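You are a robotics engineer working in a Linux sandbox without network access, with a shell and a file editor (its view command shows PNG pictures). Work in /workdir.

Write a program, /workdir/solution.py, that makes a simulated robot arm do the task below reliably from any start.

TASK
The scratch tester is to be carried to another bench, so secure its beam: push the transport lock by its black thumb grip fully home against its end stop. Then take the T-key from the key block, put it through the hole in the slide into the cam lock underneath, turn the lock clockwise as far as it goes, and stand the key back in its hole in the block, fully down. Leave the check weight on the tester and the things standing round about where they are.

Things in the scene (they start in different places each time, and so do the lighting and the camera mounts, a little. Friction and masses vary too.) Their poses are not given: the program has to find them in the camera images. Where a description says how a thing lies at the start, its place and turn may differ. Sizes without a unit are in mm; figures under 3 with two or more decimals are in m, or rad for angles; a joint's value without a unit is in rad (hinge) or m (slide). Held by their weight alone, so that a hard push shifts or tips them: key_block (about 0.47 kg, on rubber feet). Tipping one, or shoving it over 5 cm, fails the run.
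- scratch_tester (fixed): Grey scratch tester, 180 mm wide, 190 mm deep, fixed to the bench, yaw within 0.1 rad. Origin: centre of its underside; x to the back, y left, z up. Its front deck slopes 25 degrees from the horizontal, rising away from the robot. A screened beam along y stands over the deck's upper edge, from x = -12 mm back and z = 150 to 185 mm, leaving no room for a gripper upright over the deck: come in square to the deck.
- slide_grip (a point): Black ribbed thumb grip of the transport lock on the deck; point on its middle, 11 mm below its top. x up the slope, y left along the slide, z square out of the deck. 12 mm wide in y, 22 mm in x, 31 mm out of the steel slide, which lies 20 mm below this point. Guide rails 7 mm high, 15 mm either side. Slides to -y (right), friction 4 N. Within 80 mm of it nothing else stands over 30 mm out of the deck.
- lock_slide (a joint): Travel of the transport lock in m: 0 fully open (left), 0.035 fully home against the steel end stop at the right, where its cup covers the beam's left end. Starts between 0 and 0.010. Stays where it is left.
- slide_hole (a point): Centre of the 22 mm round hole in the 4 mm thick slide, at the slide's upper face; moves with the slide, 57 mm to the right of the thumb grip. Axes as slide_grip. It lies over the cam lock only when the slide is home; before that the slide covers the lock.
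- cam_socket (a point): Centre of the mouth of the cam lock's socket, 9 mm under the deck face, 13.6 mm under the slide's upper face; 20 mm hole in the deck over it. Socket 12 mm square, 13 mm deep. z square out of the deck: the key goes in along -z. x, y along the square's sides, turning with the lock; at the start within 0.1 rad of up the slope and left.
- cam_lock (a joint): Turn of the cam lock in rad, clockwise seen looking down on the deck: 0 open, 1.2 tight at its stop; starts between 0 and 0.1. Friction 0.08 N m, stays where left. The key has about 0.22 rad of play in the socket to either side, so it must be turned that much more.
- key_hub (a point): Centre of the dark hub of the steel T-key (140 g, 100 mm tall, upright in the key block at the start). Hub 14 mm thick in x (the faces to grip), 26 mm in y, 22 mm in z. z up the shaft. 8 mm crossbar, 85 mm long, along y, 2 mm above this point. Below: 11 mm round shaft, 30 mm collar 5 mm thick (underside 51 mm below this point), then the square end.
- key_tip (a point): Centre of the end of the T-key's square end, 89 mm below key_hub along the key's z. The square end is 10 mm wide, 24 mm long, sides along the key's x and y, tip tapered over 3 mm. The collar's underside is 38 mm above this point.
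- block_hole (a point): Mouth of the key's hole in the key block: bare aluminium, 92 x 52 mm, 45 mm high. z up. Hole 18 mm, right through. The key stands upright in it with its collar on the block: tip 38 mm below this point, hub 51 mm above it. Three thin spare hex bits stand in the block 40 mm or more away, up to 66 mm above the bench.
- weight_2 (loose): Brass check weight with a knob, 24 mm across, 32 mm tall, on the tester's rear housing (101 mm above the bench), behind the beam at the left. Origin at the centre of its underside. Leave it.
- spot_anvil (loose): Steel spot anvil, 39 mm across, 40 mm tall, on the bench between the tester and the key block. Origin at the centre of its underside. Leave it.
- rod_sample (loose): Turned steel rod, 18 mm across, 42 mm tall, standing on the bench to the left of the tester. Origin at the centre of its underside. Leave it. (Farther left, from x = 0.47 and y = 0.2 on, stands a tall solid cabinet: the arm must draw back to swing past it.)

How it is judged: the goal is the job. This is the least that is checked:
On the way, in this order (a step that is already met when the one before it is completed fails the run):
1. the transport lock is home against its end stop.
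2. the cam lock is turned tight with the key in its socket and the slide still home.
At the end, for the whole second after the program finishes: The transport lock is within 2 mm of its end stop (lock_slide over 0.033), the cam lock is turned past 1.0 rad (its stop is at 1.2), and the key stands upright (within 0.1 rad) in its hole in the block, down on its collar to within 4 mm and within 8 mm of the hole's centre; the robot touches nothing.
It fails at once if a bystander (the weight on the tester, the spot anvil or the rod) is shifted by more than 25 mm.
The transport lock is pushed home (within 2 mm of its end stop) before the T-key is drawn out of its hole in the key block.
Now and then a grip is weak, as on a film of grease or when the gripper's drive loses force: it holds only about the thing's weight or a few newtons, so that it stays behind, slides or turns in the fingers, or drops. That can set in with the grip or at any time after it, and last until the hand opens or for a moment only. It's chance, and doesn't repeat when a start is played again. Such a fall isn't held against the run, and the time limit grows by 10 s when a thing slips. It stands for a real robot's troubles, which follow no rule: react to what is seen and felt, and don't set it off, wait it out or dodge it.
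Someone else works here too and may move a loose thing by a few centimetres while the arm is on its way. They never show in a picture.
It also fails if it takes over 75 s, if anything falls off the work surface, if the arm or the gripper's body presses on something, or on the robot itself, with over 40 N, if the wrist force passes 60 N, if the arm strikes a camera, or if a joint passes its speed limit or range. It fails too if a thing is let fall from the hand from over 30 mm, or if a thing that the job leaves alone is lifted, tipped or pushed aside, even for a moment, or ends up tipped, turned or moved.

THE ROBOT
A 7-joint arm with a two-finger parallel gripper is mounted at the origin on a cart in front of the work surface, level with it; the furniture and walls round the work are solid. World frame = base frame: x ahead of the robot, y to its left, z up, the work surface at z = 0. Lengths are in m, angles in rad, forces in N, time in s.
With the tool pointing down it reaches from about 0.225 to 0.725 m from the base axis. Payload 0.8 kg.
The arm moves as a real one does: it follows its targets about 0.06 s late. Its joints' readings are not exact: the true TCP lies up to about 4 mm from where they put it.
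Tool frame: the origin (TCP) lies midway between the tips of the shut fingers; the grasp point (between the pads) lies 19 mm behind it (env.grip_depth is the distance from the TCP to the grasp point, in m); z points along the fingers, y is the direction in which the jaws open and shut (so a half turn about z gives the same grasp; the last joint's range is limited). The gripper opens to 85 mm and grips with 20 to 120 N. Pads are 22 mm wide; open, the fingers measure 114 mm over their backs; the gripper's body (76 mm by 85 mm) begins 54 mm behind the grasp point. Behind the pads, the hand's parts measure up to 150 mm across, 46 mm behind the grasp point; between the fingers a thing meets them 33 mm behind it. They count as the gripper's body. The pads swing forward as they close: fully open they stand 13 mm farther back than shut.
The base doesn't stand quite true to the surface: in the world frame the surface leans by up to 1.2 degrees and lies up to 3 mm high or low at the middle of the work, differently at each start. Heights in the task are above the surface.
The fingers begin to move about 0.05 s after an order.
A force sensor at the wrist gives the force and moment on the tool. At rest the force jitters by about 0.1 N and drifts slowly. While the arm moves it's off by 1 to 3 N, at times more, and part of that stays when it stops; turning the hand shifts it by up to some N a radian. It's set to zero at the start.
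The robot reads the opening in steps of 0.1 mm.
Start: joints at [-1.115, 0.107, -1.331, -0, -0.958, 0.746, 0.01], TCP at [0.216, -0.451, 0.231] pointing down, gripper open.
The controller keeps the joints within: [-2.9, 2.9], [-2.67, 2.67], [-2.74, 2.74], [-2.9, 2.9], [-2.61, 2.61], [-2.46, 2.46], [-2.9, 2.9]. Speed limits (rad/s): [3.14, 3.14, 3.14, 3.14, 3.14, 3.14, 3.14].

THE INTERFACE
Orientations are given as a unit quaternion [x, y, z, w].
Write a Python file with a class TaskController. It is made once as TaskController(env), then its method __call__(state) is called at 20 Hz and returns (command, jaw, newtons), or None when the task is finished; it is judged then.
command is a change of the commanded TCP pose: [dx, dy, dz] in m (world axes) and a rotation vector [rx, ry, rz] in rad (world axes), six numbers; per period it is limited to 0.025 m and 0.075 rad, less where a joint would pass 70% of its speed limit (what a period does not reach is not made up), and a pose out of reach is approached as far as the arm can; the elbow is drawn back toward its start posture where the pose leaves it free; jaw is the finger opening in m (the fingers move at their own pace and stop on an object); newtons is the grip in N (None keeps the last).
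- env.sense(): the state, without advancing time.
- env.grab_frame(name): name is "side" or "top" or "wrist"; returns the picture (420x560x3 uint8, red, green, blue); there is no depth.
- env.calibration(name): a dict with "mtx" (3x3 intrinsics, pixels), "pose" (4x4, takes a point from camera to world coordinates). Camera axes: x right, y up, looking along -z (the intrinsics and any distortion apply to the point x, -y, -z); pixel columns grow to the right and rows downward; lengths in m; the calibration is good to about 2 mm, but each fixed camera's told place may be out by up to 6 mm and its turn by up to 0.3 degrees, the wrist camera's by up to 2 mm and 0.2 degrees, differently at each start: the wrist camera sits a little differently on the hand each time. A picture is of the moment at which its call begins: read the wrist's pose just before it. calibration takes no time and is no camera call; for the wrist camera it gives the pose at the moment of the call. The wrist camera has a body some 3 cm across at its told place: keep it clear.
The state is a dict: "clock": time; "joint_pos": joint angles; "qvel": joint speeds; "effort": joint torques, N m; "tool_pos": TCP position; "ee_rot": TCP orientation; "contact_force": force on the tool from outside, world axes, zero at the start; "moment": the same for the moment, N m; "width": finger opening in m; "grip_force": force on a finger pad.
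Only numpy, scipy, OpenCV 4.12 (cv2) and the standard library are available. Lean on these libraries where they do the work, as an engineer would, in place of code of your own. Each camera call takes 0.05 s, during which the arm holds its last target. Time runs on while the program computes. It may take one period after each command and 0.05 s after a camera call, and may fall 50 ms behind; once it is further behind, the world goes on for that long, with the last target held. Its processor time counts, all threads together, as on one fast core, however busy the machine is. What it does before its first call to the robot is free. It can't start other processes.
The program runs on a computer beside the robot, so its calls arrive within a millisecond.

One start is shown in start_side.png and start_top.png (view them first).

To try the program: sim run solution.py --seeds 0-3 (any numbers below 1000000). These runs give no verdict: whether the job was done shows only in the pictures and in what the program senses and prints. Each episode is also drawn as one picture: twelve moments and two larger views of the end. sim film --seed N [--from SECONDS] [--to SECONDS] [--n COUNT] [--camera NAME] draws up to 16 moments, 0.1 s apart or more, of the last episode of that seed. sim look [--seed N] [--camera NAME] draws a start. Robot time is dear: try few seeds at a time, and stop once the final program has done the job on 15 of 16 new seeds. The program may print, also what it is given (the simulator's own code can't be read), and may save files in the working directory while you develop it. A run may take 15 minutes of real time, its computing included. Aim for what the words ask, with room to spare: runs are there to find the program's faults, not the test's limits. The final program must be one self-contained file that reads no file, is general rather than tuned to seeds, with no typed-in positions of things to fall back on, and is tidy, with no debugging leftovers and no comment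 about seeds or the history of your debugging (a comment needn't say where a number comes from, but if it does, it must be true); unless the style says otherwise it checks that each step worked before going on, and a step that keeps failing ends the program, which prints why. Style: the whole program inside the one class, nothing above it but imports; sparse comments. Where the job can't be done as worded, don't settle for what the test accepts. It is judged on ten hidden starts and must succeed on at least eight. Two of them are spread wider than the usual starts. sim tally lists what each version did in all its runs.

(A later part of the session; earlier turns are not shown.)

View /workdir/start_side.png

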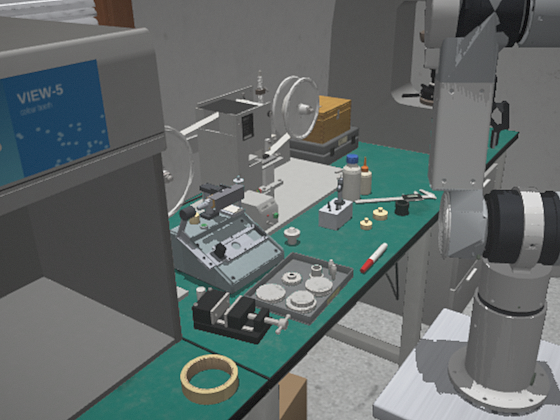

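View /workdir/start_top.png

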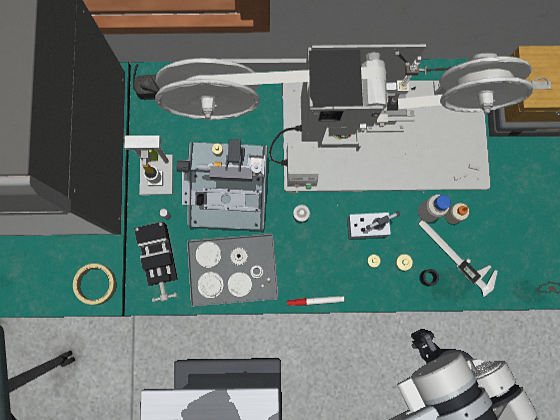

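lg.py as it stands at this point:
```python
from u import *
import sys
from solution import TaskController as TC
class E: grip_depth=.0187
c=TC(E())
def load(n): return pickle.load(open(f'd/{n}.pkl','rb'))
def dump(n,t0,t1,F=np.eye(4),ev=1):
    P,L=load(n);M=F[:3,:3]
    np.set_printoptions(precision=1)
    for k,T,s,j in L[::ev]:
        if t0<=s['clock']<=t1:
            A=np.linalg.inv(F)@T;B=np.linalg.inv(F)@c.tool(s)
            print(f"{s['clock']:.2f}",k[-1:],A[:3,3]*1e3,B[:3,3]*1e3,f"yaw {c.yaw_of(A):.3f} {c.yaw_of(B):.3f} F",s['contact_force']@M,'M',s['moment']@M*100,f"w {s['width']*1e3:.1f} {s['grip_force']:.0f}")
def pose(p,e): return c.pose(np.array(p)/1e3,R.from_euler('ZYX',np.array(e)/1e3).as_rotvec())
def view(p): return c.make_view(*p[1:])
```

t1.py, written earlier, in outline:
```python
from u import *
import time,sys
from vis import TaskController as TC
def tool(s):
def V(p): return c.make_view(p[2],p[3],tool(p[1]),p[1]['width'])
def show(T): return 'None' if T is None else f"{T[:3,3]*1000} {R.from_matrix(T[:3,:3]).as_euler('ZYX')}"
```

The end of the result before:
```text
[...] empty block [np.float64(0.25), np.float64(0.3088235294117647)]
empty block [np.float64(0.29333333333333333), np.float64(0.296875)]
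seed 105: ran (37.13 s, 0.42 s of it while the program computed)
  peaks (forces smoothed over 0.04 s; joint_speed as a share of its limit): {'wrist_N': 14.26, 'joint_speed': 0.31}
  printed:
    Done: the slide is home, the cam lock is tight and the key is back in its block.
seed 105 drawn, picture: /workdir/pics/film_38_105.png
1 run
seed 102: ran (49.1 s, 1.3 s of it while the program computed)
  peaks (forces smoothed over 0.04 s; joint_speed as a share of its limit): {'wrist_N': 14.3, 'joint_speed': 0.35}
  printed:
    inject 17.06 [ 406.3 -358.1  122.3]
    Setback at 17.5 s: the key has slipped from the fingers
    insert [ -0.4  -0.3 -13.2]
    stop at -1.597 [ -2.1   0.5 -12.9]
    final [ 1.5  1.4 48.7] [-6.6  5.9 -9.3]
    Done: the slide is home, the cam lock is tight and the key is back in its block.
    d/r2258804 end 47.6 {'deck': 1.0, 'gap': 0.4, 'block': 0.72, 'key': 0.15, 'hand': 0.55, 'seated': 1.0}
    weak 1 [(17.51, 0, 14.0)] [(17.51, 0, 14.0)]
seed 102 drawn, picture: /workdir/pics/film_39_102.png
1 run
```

```bash
cd /workdir; grep -E 'hand|key' d/r2258804.txt; cat > t9.py <<'E'
from lg import *
import t1;t1.c=c
P,L=load('r2258804');ims=[]
for l in open('d/r2258804.txt'):
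    w=l.split()
    if w[2]=='hand':
        v=view(P[int(w[1][1:])]);K,q=c.fit_outline(v,c.key_model,v.tool@c.good_grasp,(.005,.002,.005,.005,.1,.005));print(w[1],round(q,2),end='; ')
        ims.append((q,t1.draw(v,[(c.key_model,K)],100,3)[50:600,170:470]))
ims.sort(key=lambda a:a[0]);save('z.png',np.hstack([i for q,i in ims[:4]]),1.4)
E
python3 t9.py
```

View /workdir/z.png

```text
12.2 #3 key [ 419.7 -318.    87.2] [-2961.4    33.4   -27.6] 0.15
12.2 #3 key [ 405.7 -358.1   86. ] [-1550.3    12.     -5.1] 0.97
13.5 #4 key [ 406.3 -358.7   87.3] [-1554.2    15.7    -8.1] 0.9
14.9 #5 hand [-0.  -0.4  0.3] [-3.3 -1.  -2.8] 0.9 50.0 0
15.6 #6 hand [-0.2 -0.3  0.2] [-2.6  4.1 -3. ] 1.0 13.2 59
17.1 #7 hand [-0.2 -0.4  0.1] [-1.9  6.  -3.1] 1.0 13.2 58
17.5 #8 key [ 404.5 -349.4  117.4] [-1544.6  -432.1   -19.6] 0.55
17.5 #8 hand None 0.55 14.0 0
21.1 #9 key [ 403.7 -359.5   87.3] [1123.1   -7.5   13. ] 0.97
23.0 #10 key [ 402.8 -358.5   86.5] [1121.3  -11.5   16.7] 0.99
24.1 #11 key [ 402.9 -358.4   87.2] [1121.6  -10.8   15.1] 0.91
25.4 #12 hand [-0.2 -0.4 -0.2] [ 3.6 -1.2 -0.6] 0.91 50.0 0
26.2 #13 hand [-0.1 -0.5  0. ] [3.8 6.6 0. ] 1.0 13.2 58
27.6 #14 hand [-0.1 -0.5  0.1] [3.7 8.7 0.1] 0.98 13.2 58
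30.6 #15 hand [ 0.  -0.3  0.6] [2.4 6.6 0.6] 1.0 13.2 58
31.5 #16 hand [ 0.2 -0.3  0.8] [2.5 8.9 0.9] 0.92 13.2 58
33.7 #17 hand [ 0.  -0.4  0.5] [ 2.9 12.2  1.7] 0.92 13.2 60
37.1 #18 hand [-0.  -0.4  0.3] [ 4.8  6.2 -1.6] 0.96 13.2 58
39.7 #19 hand [-0.1 -0.4  0.3] [3.4 5.2 1.9] 0.94 13.2 59
41.7 #20 hand [-0.2 -0.5 -0. ] [2.6 7.  2.4] 0.92 13.2 59
42.6 #21 hand [-0.1 -0.5  0.1] [ 4.3  8.3 -0.3] 1.0 13.2 59
45.9 #22 hand [-0.2 -0.6  0. ] [4.4 8.2 0.3] 1.0 13.2 60
47.6 #23 key [ 404.9 -359.9   87.4] [-1921.8     9.9   -13. ] 0.94
#5 0.9; #6 1.0; #7 1.0; #8 0.2; #12 0.91; #13 1.0; #14 1.0; #15 1.0; #16 0.92; #17 0.92; #18 0.94; #19 0.92; #20 0.92; #21 1.0; #22 1.0;
```

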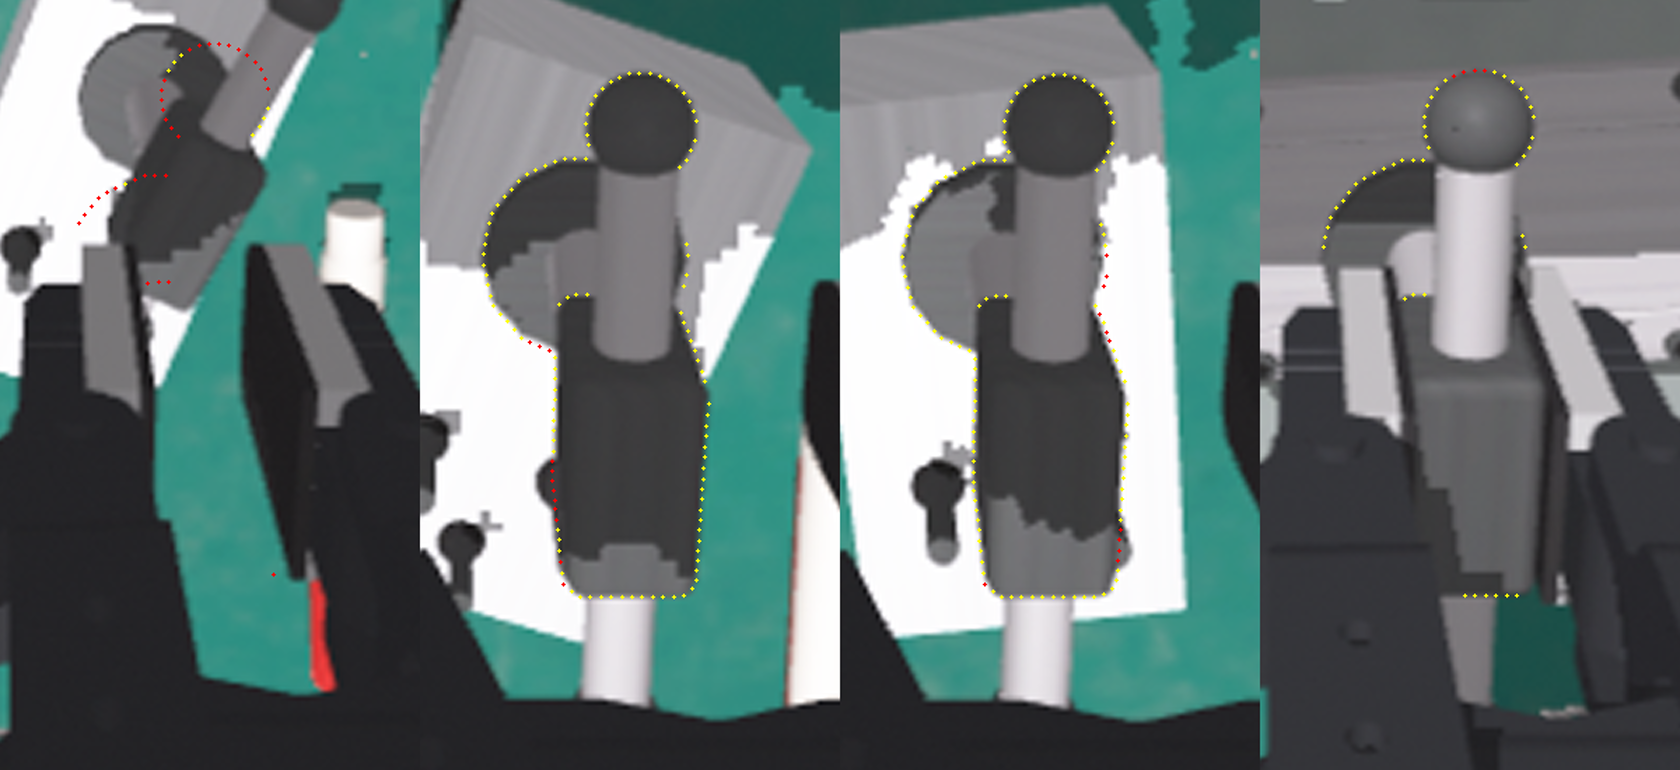

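```bash
cd /workdir; sim run solution.py --seeds 200-207 | grep -v -e printed -e drawn
```

```text
seed 200: ran (37.29 s, 0.44 s of it while the program computed)
  peaks (forces smoothed over 0.04 s; joint_speed as a share of its limit): {'wrist_N': 14.25, 'joint_speed': 0.27}
    Done: the slide is home, the cam lock is tight and the key is back in its block.
seed 201: ran (43.33 s, 0.53 s of it while the program computed)
  peaks (forces smoothed over 0.04 s; joint_speed as a share of its limit): {'wrist_N': 15.26, 'joint_speed': 0.31}
    Done: the slide is home, the cam lock is tight and the key is back in its block.
seed 202: ran (37.41 s, 0.41 s of it while the program computed)
  peaks (forces smoothed over 0.04 s; joint_speed as a share of its limit): {'wrist_N': 13.88, 'joint_speed': 0.31}
    Done: the slide is home, the cam lock is tight and the key is back in its block.
seed 203: ran (37.79 s, 0.44 s of it while the program computed)
  peaks (forces smoothed over 0.04 s; joint_speed as a share of its limit): {'wrist_N': 13.66, 'joint_speed': 0.28}
    Done: the slide is home, the cam lock is tight and the key is back in its block.
seed 204: ran (43.93 s, 0.47 s of it while the program computed)
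  peaks (forces smoothed over 0.04 s; joint_speed as a share of its limit): {'wrist_N': 14.82, 'joint_speed': 0.29}
    Done: the slide is home, the cam lock is tight and the key is back in its block.
seed 205: ran (36.04 s, 0.39 s of it while the program computed)
  peaks (forces smoothed over 0.04 s; joint_speed as a share of its limit): {'wrist_N': 14.36, 'joint_speed': 0.28}
    Done: the slide is home, the cam lock is tight and the key is back in its block.
seed 206: ran (36.33 s, 0.38 s of it while the program computed)
  peaks (forces smoothed over 0.04 s; joint_speed as a share of its limit): {'wrist_N': 14.91, 'joint_speed': 0.3}
    Done: the slide is home, the cam lock is tight and the key is back in its block.
seed 207: ran (51.33 s, 0.57 s of it while the program computed)
  peaks (forces smoothed over 0.04 s; joint_speed as a share of its limit): {'wrist_N': 13.69, 'joint_speed': 0.36}
    Done: the slide is home, the cam lock is tight and the key is back in its block.
8 run
```

```bash
cd /workdir; sim run solution.py --seeds 208-215; sim tally | tail -30; python3 -c "
import cv2,glob,numpy as np
ims=[]
for s in range(200,216):
    a=cv2.imread(glob.glob(f'pics/film_*_{s}.png')[0]);w=a[760:1010,190:440];t=cv2.resize(a[790:990,790:990],(250,250),interpolation=cv2.INTER_CUBIC)
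    i=np.hstack([w,t]);i=cv2.convertScaleAbs(i,alpha=1.35);cv2.putText(i,str(s),(5,20),0,.7,(0,255,255),2);ims.append(i)
cv2.imwrite('z.png',np.vstack([np.hstack(ims[i:i+4]) for i in range(0,16,4)]))"; sim film --seed 207 --from 14.5 --to 29.5 --n 16 --camera wrist
```

View /workdir/z.png

View /workdir/pics/part_5_207.png

```text
seed 208: ran (36.53 s, 0.38 s of it while the program computed)
  peaks (forces smoothed over 0.04 s; joint_speed as a share of its limit): {'wrist_N': 14.45, 'joint_speed': 0.32}
  printed:
    Done: the slide is home, the cam lock is tight and the key is back in its block.
seed 209: ran (36.88 s, 0.43 s of it while the program computed)
  peaks (forces smoothed over 0.04 s; joint_speed as a share of its limit): {'wrist_N': 14.51, 'joint_speed': 0.36}
  printed:
    Done: the slide is home, the cam lock is tight and the key is back in its block.
seed 210: ran (37.13 s, 0.42 s of it while the program computed)
  peaks (forces smoothed over 0.04 s; joint_speed as a share of its limit): {'wrist_N': 13.64, 'joint_speed': 0.28}
  printed:
    Done: the slide is home, the cam lock is tight and the key is back in its block.
seed 211: ran (36.81 s, 0.46 s of it while the program computed)
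  peaks (forces smoothed over 0.04 s; joint_speed as a share of its limit): {'wrist_N': 13.15, 'joint_speed': 0.33}
  printed:
    Done: the slide is home, the cam lock is tight and the key is back in its block.
seed 212: ran (37.99 s, 0.89 s of it while the program computed)
  peaks (forces smoothed over 0.04 s; joint_speed as a share of its limit): {'wrist_N': 14.39, 'joint_speed': 0.31}
  printed:
    Done: the slide is home, the cam lock is tight and the key is back in its block.
seed 213: ran (36.51 s, 0.41 s of it while the program computed)
  peaks (forces smoothed over 0.04 s; joint_speed as a share of its limit): {'wrist_N': 13.49, 'joint_speed': 0.28}
  printed:
    Done: the slide is home, the cam lock is tight and the key is back in its block.
seed 214: ran (36.39 s, 0.39 s of it while the program computed)
  peaks (forces smoothed over 0.04 s; joint_speed as a share of its limit): {'wrist_N': 14.52, 'joint_speed': 0.29}
  printed:
    Done: the slide is home, the cam lock is tight and the key is back in its block.
seed 215: ran (37.53 s, 0.62 s of it while the program computed)
  peaks (forces smoothed over 0.04 s; joint_speed as a share of its limit): {'wrist_N': 13.39, 'joint_speed': 0.3}
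  printed:
    Done: the slide is home, the cam lock is tight and the key is back in its block.
seed 208 drawn, picture: /workdir/pics/film_55_208.png
seed 209 drawn, picture: /workdir/pics/film_55_209.png
seed 210 drawn, picture: /workdir/pics/film_55_210.png
seed 211 drawn, picture: /workdir/pics/film_55_211.png
seed 212 drawn, picture: /workdir/pics/film_55_212.png
seed 213 drawn, picture: /workdir/pics/film_55_213.png
seed 214 drawn, picture: /workdir/pics/film_55_214.png
seed 215 drawn, picture: /workdir/pics/film_55_215.png
8 run
versions 1-9: 20 runs
version 10, inj_16.py: 1 runs, on seeds 16; peak wrist force 15 N, highest fall 0 mm, largest shift of a thing to be left alone 0 mm
version 11, inj_15.py: 1 runs, on seeds 15; peak wrist force 14 N, highest fall 97 mm, largest shift of a thing to be left alone 0 mm
version 12, inj_17.py: 1 runs, on seeds 17; peak wrist force 14 N, highest fall 51 mm, largest shift of a thing to be left alone 0 mm
version 13, inj_17.py: 1 runs, on seeds 17; peak wrist force 14 N, highest fall 60 mm, largest shift of a thing to be left alone 0 mm
version 14, inj_19.py: 1 runs, on seeds 19; peak wrist force 14 N, highest fall 0 mm, largest shift of a thing to be left alone 0 mm
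version 15, inj_18.py: 1 runs, on seeds 18; peak wrist force 14 N, highest fall 0 mm, largest shift of a thing to be left alone 0 mm
version 16, inj_20.py: 1 runs, on seeds 20; peak wrist force 16 N, highest fall 0 mm, largest shift of a thing to be left alone 0 mm
version 17, inj_18.py: 1 runs, on seeds 18; peak wrist force 14 N, highest fall 0 mm, largest shift of a thing to be left alone 0 mm
version 18, inj_21.py: 1 runs, on seeds 21; peak wrist force 15 N, highest fall 0 mm, largest shift of a thing to be left alone 0 mm
version 19, solution.py: 8 runs, on seeds 100-107; peak wrist force 20 N, highest fall 40 mm, largest shift of a thing to be left alone 0 mm
version 20, solution.py as it stands: 17 runs, on seeds 105,200-215; peak wrist force 15 N, highest fall 0 mm, largest shift of a thing to be left alone 0 mm
version 21, inj_102.py: 1 runs, on seeds 102; peak wrist force 14 N, highest fall 42 mm, largest shift of a thing to be left alone 0 mm
picture: /workdir/pics/part_5_207.png
```

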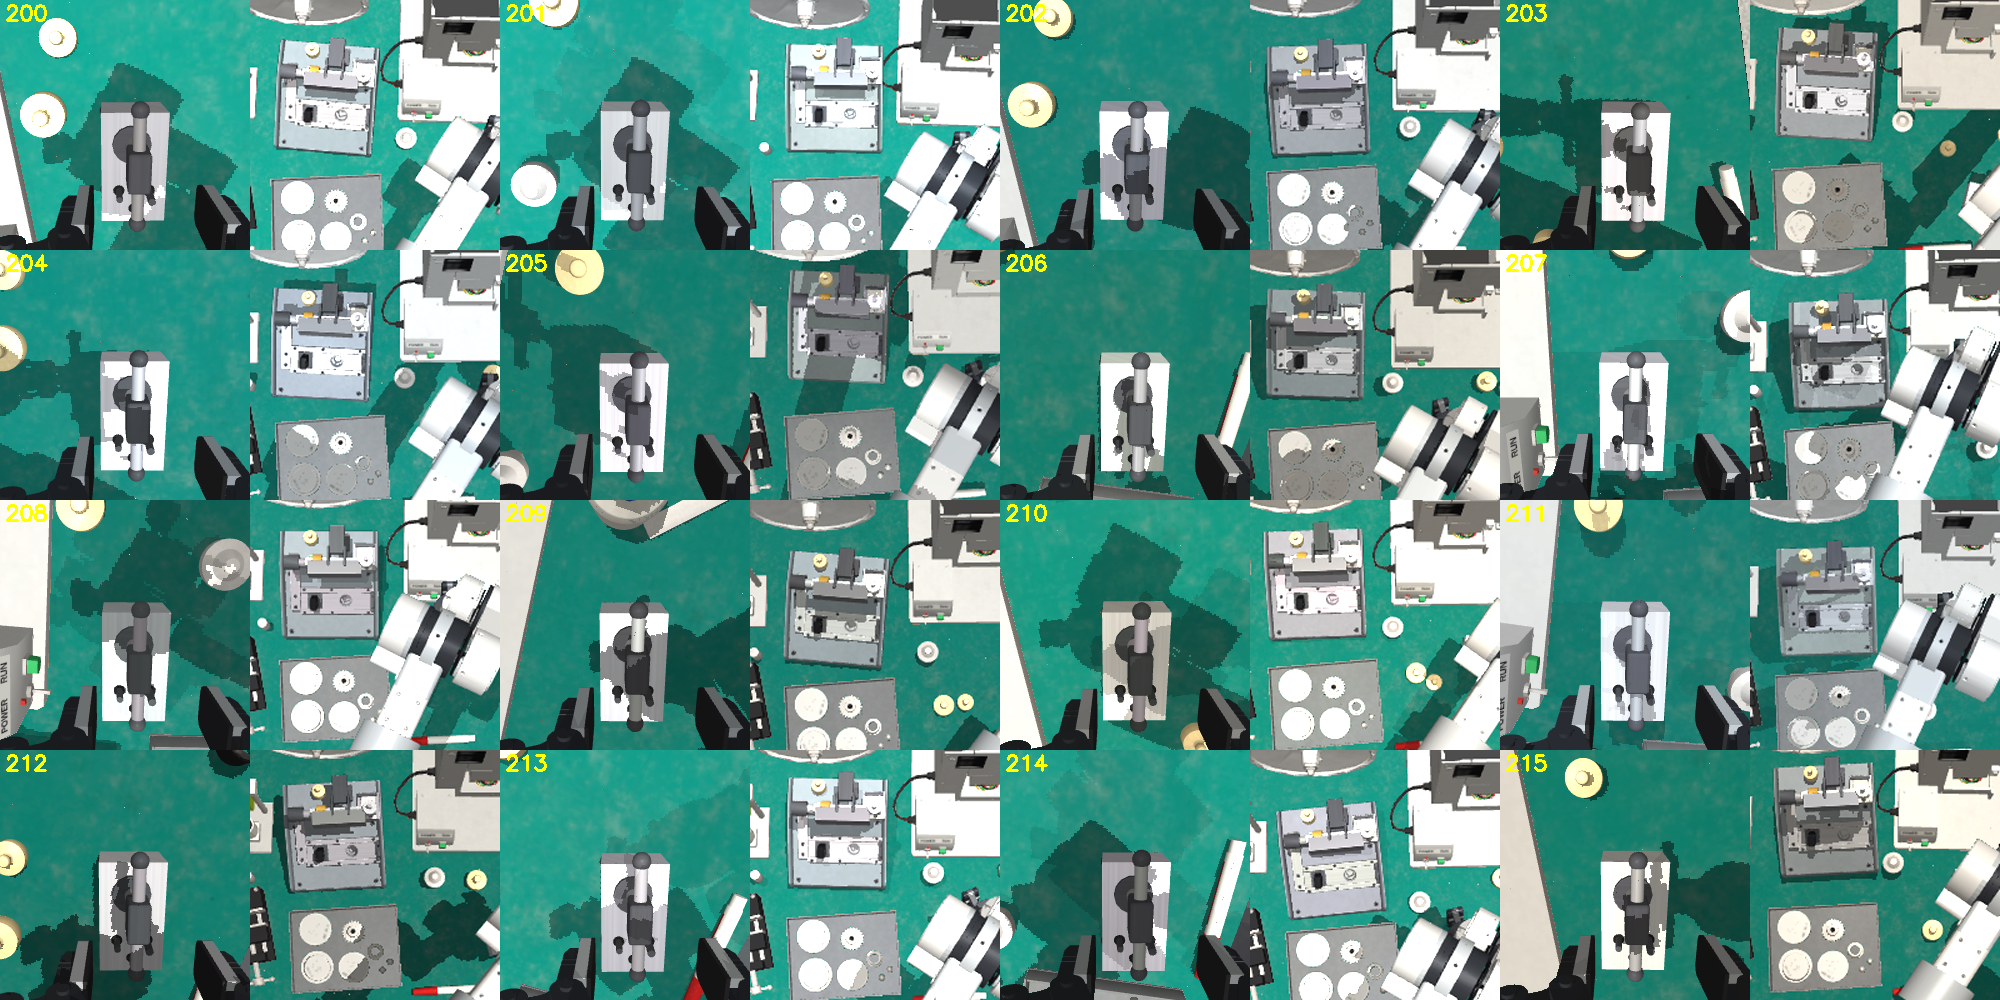

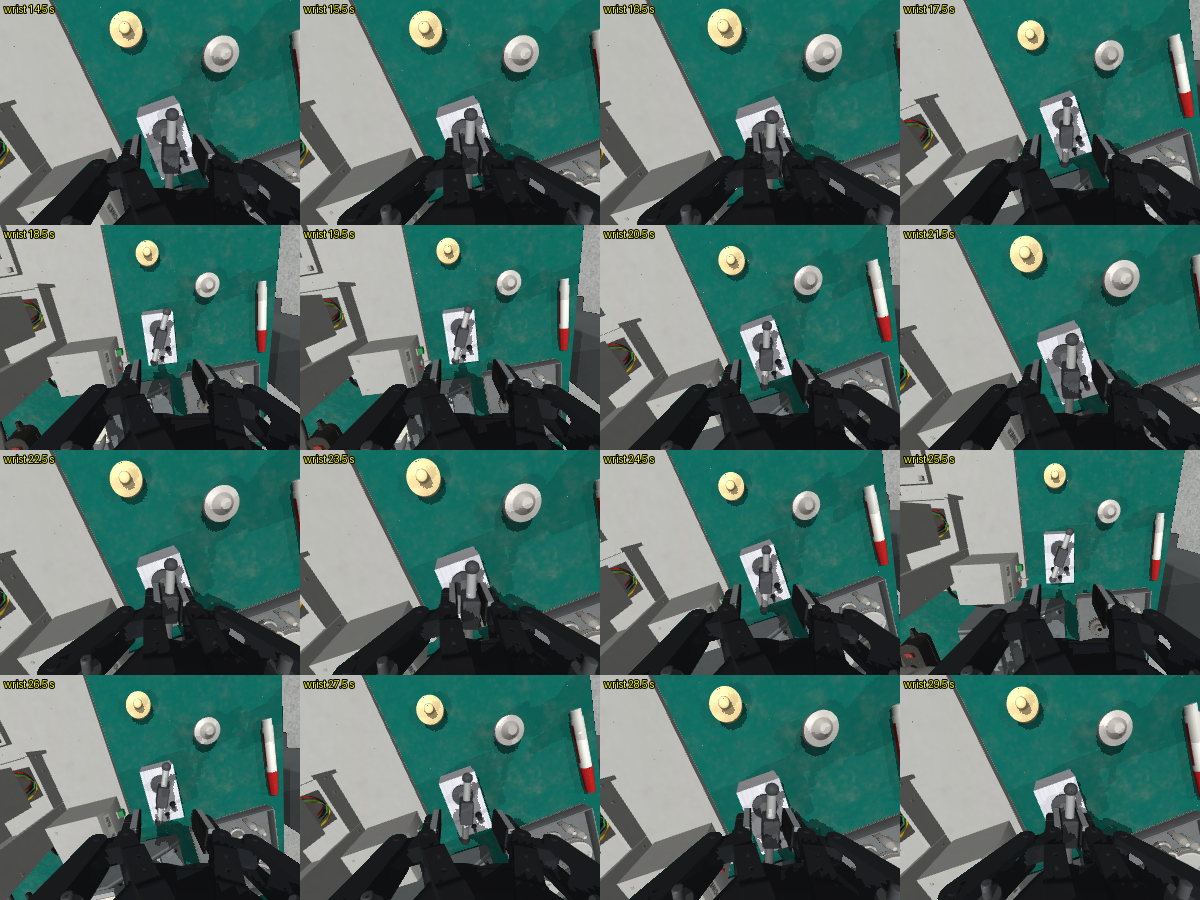

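```bash
cd /workdir; sim film --seed 201 --from 14 --to 22 --n 8 --camera wrist; sim film --seed 204 --from 14 --to 22 --n 8 --camera wrist; python3 -c "
import cv2,numpy as np
cv2.imwrite('z.png',np.vstack([cv2.imread('pics/part_6_201.png'),cv2.imread('pics/part_7_204.png')]))
import ast;t=ast.parse(open('solution.py').read());print([type(n).__name__ for n in t.body])
s=open('solution.py').read();print([n.name for n in t.body[-1].body if isinstance(n,ast.FunctionDef) and s.count(n.name)<2])"; grep -n -i -E 'seed|dbg|open\(|pickle|print|#' solution.py; wc -l solution.py; mkdir -p dev_files; for f in *.py *.sh o? z2.png; do [ $f = solution.py ] || mv $f dev_files/; done
```

View /workdir/z.png

```text
picture: /workdir/pics/part_6_201.png
picture: /workdir/pics/part_7_204.png
['ImportFrom', 'ImportFrom', 'ImportFrom', 'Import', 'Import', 'ImportFrom', 'ImportFrom', 'ClassDef']
['__init__', '__call__']
12:    # Deck frame: x up the slope, y left, z out of the deck; origin on the slide's
13:    # centre line, midway across the tester, level with the heads of the deck screws.
24:    # Block frame: origin at the mouth of the hole, x along the block toward its nearer end.
28:    # Key frame: origin at the hub, x along the crossbar, z up the shaft.
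48:        self.grasp = None  # pose of the key in the tool frame while it is held
49:        self.regrip = False  # the key is to be stood in the block and gripped afresh
50:        self.holder = "block"  # the hole the key stands in, if any
62:            print(f"Stopped: {reason}")
77:        # Convex parts: `traced` give the outline, `hiding` only cover it, `joined` merge into a hiding part.
87:    # Geometry
115:    # Vision
444:    # Motion
574:    # Task
588:        print("Done: the slide is home, the cam lock is tight and the key is back in its block.")
599:                print(f"Setback at {self.state['clock']:.1f} s: {setback}")
830:            # A hand that leans to keep a crooked key plumb hides the block from the camera.
851:    # A fallen key
919 solution.py
```

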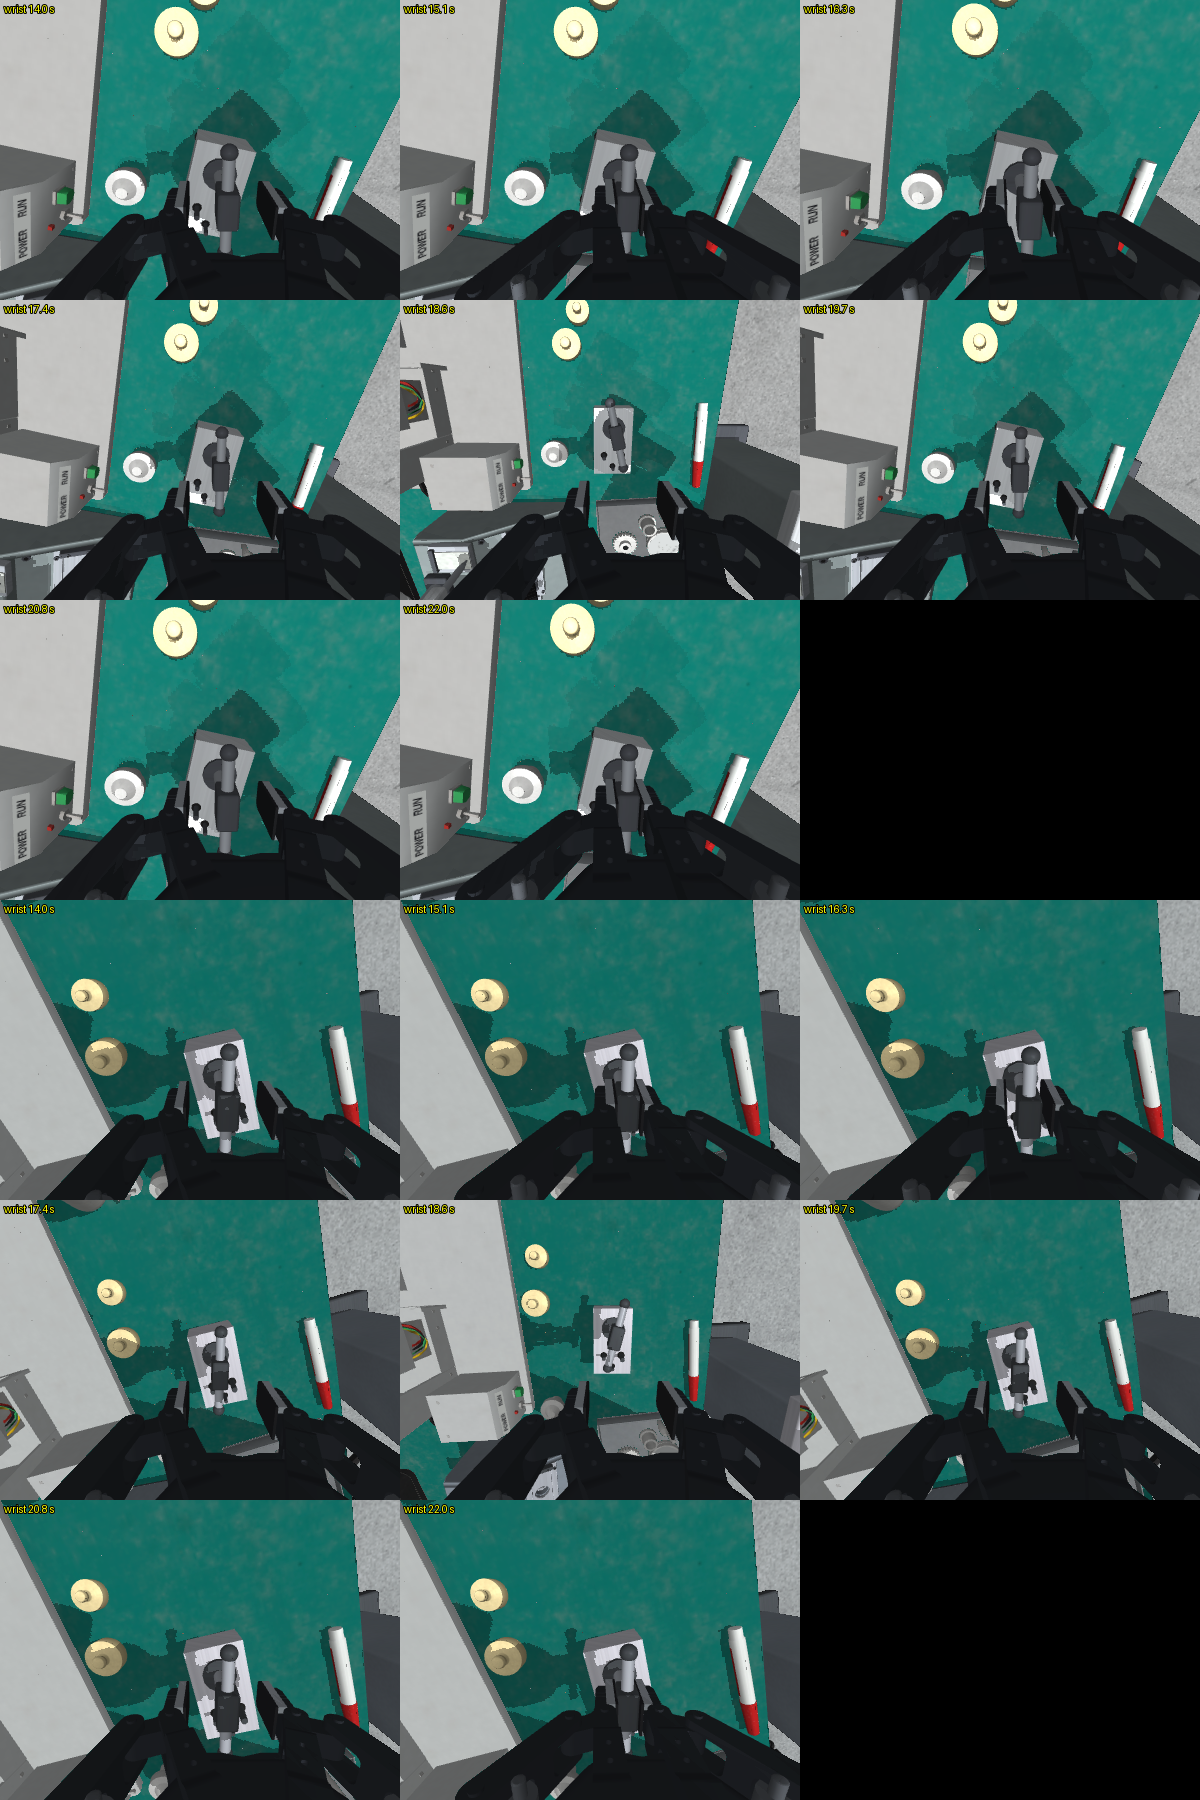

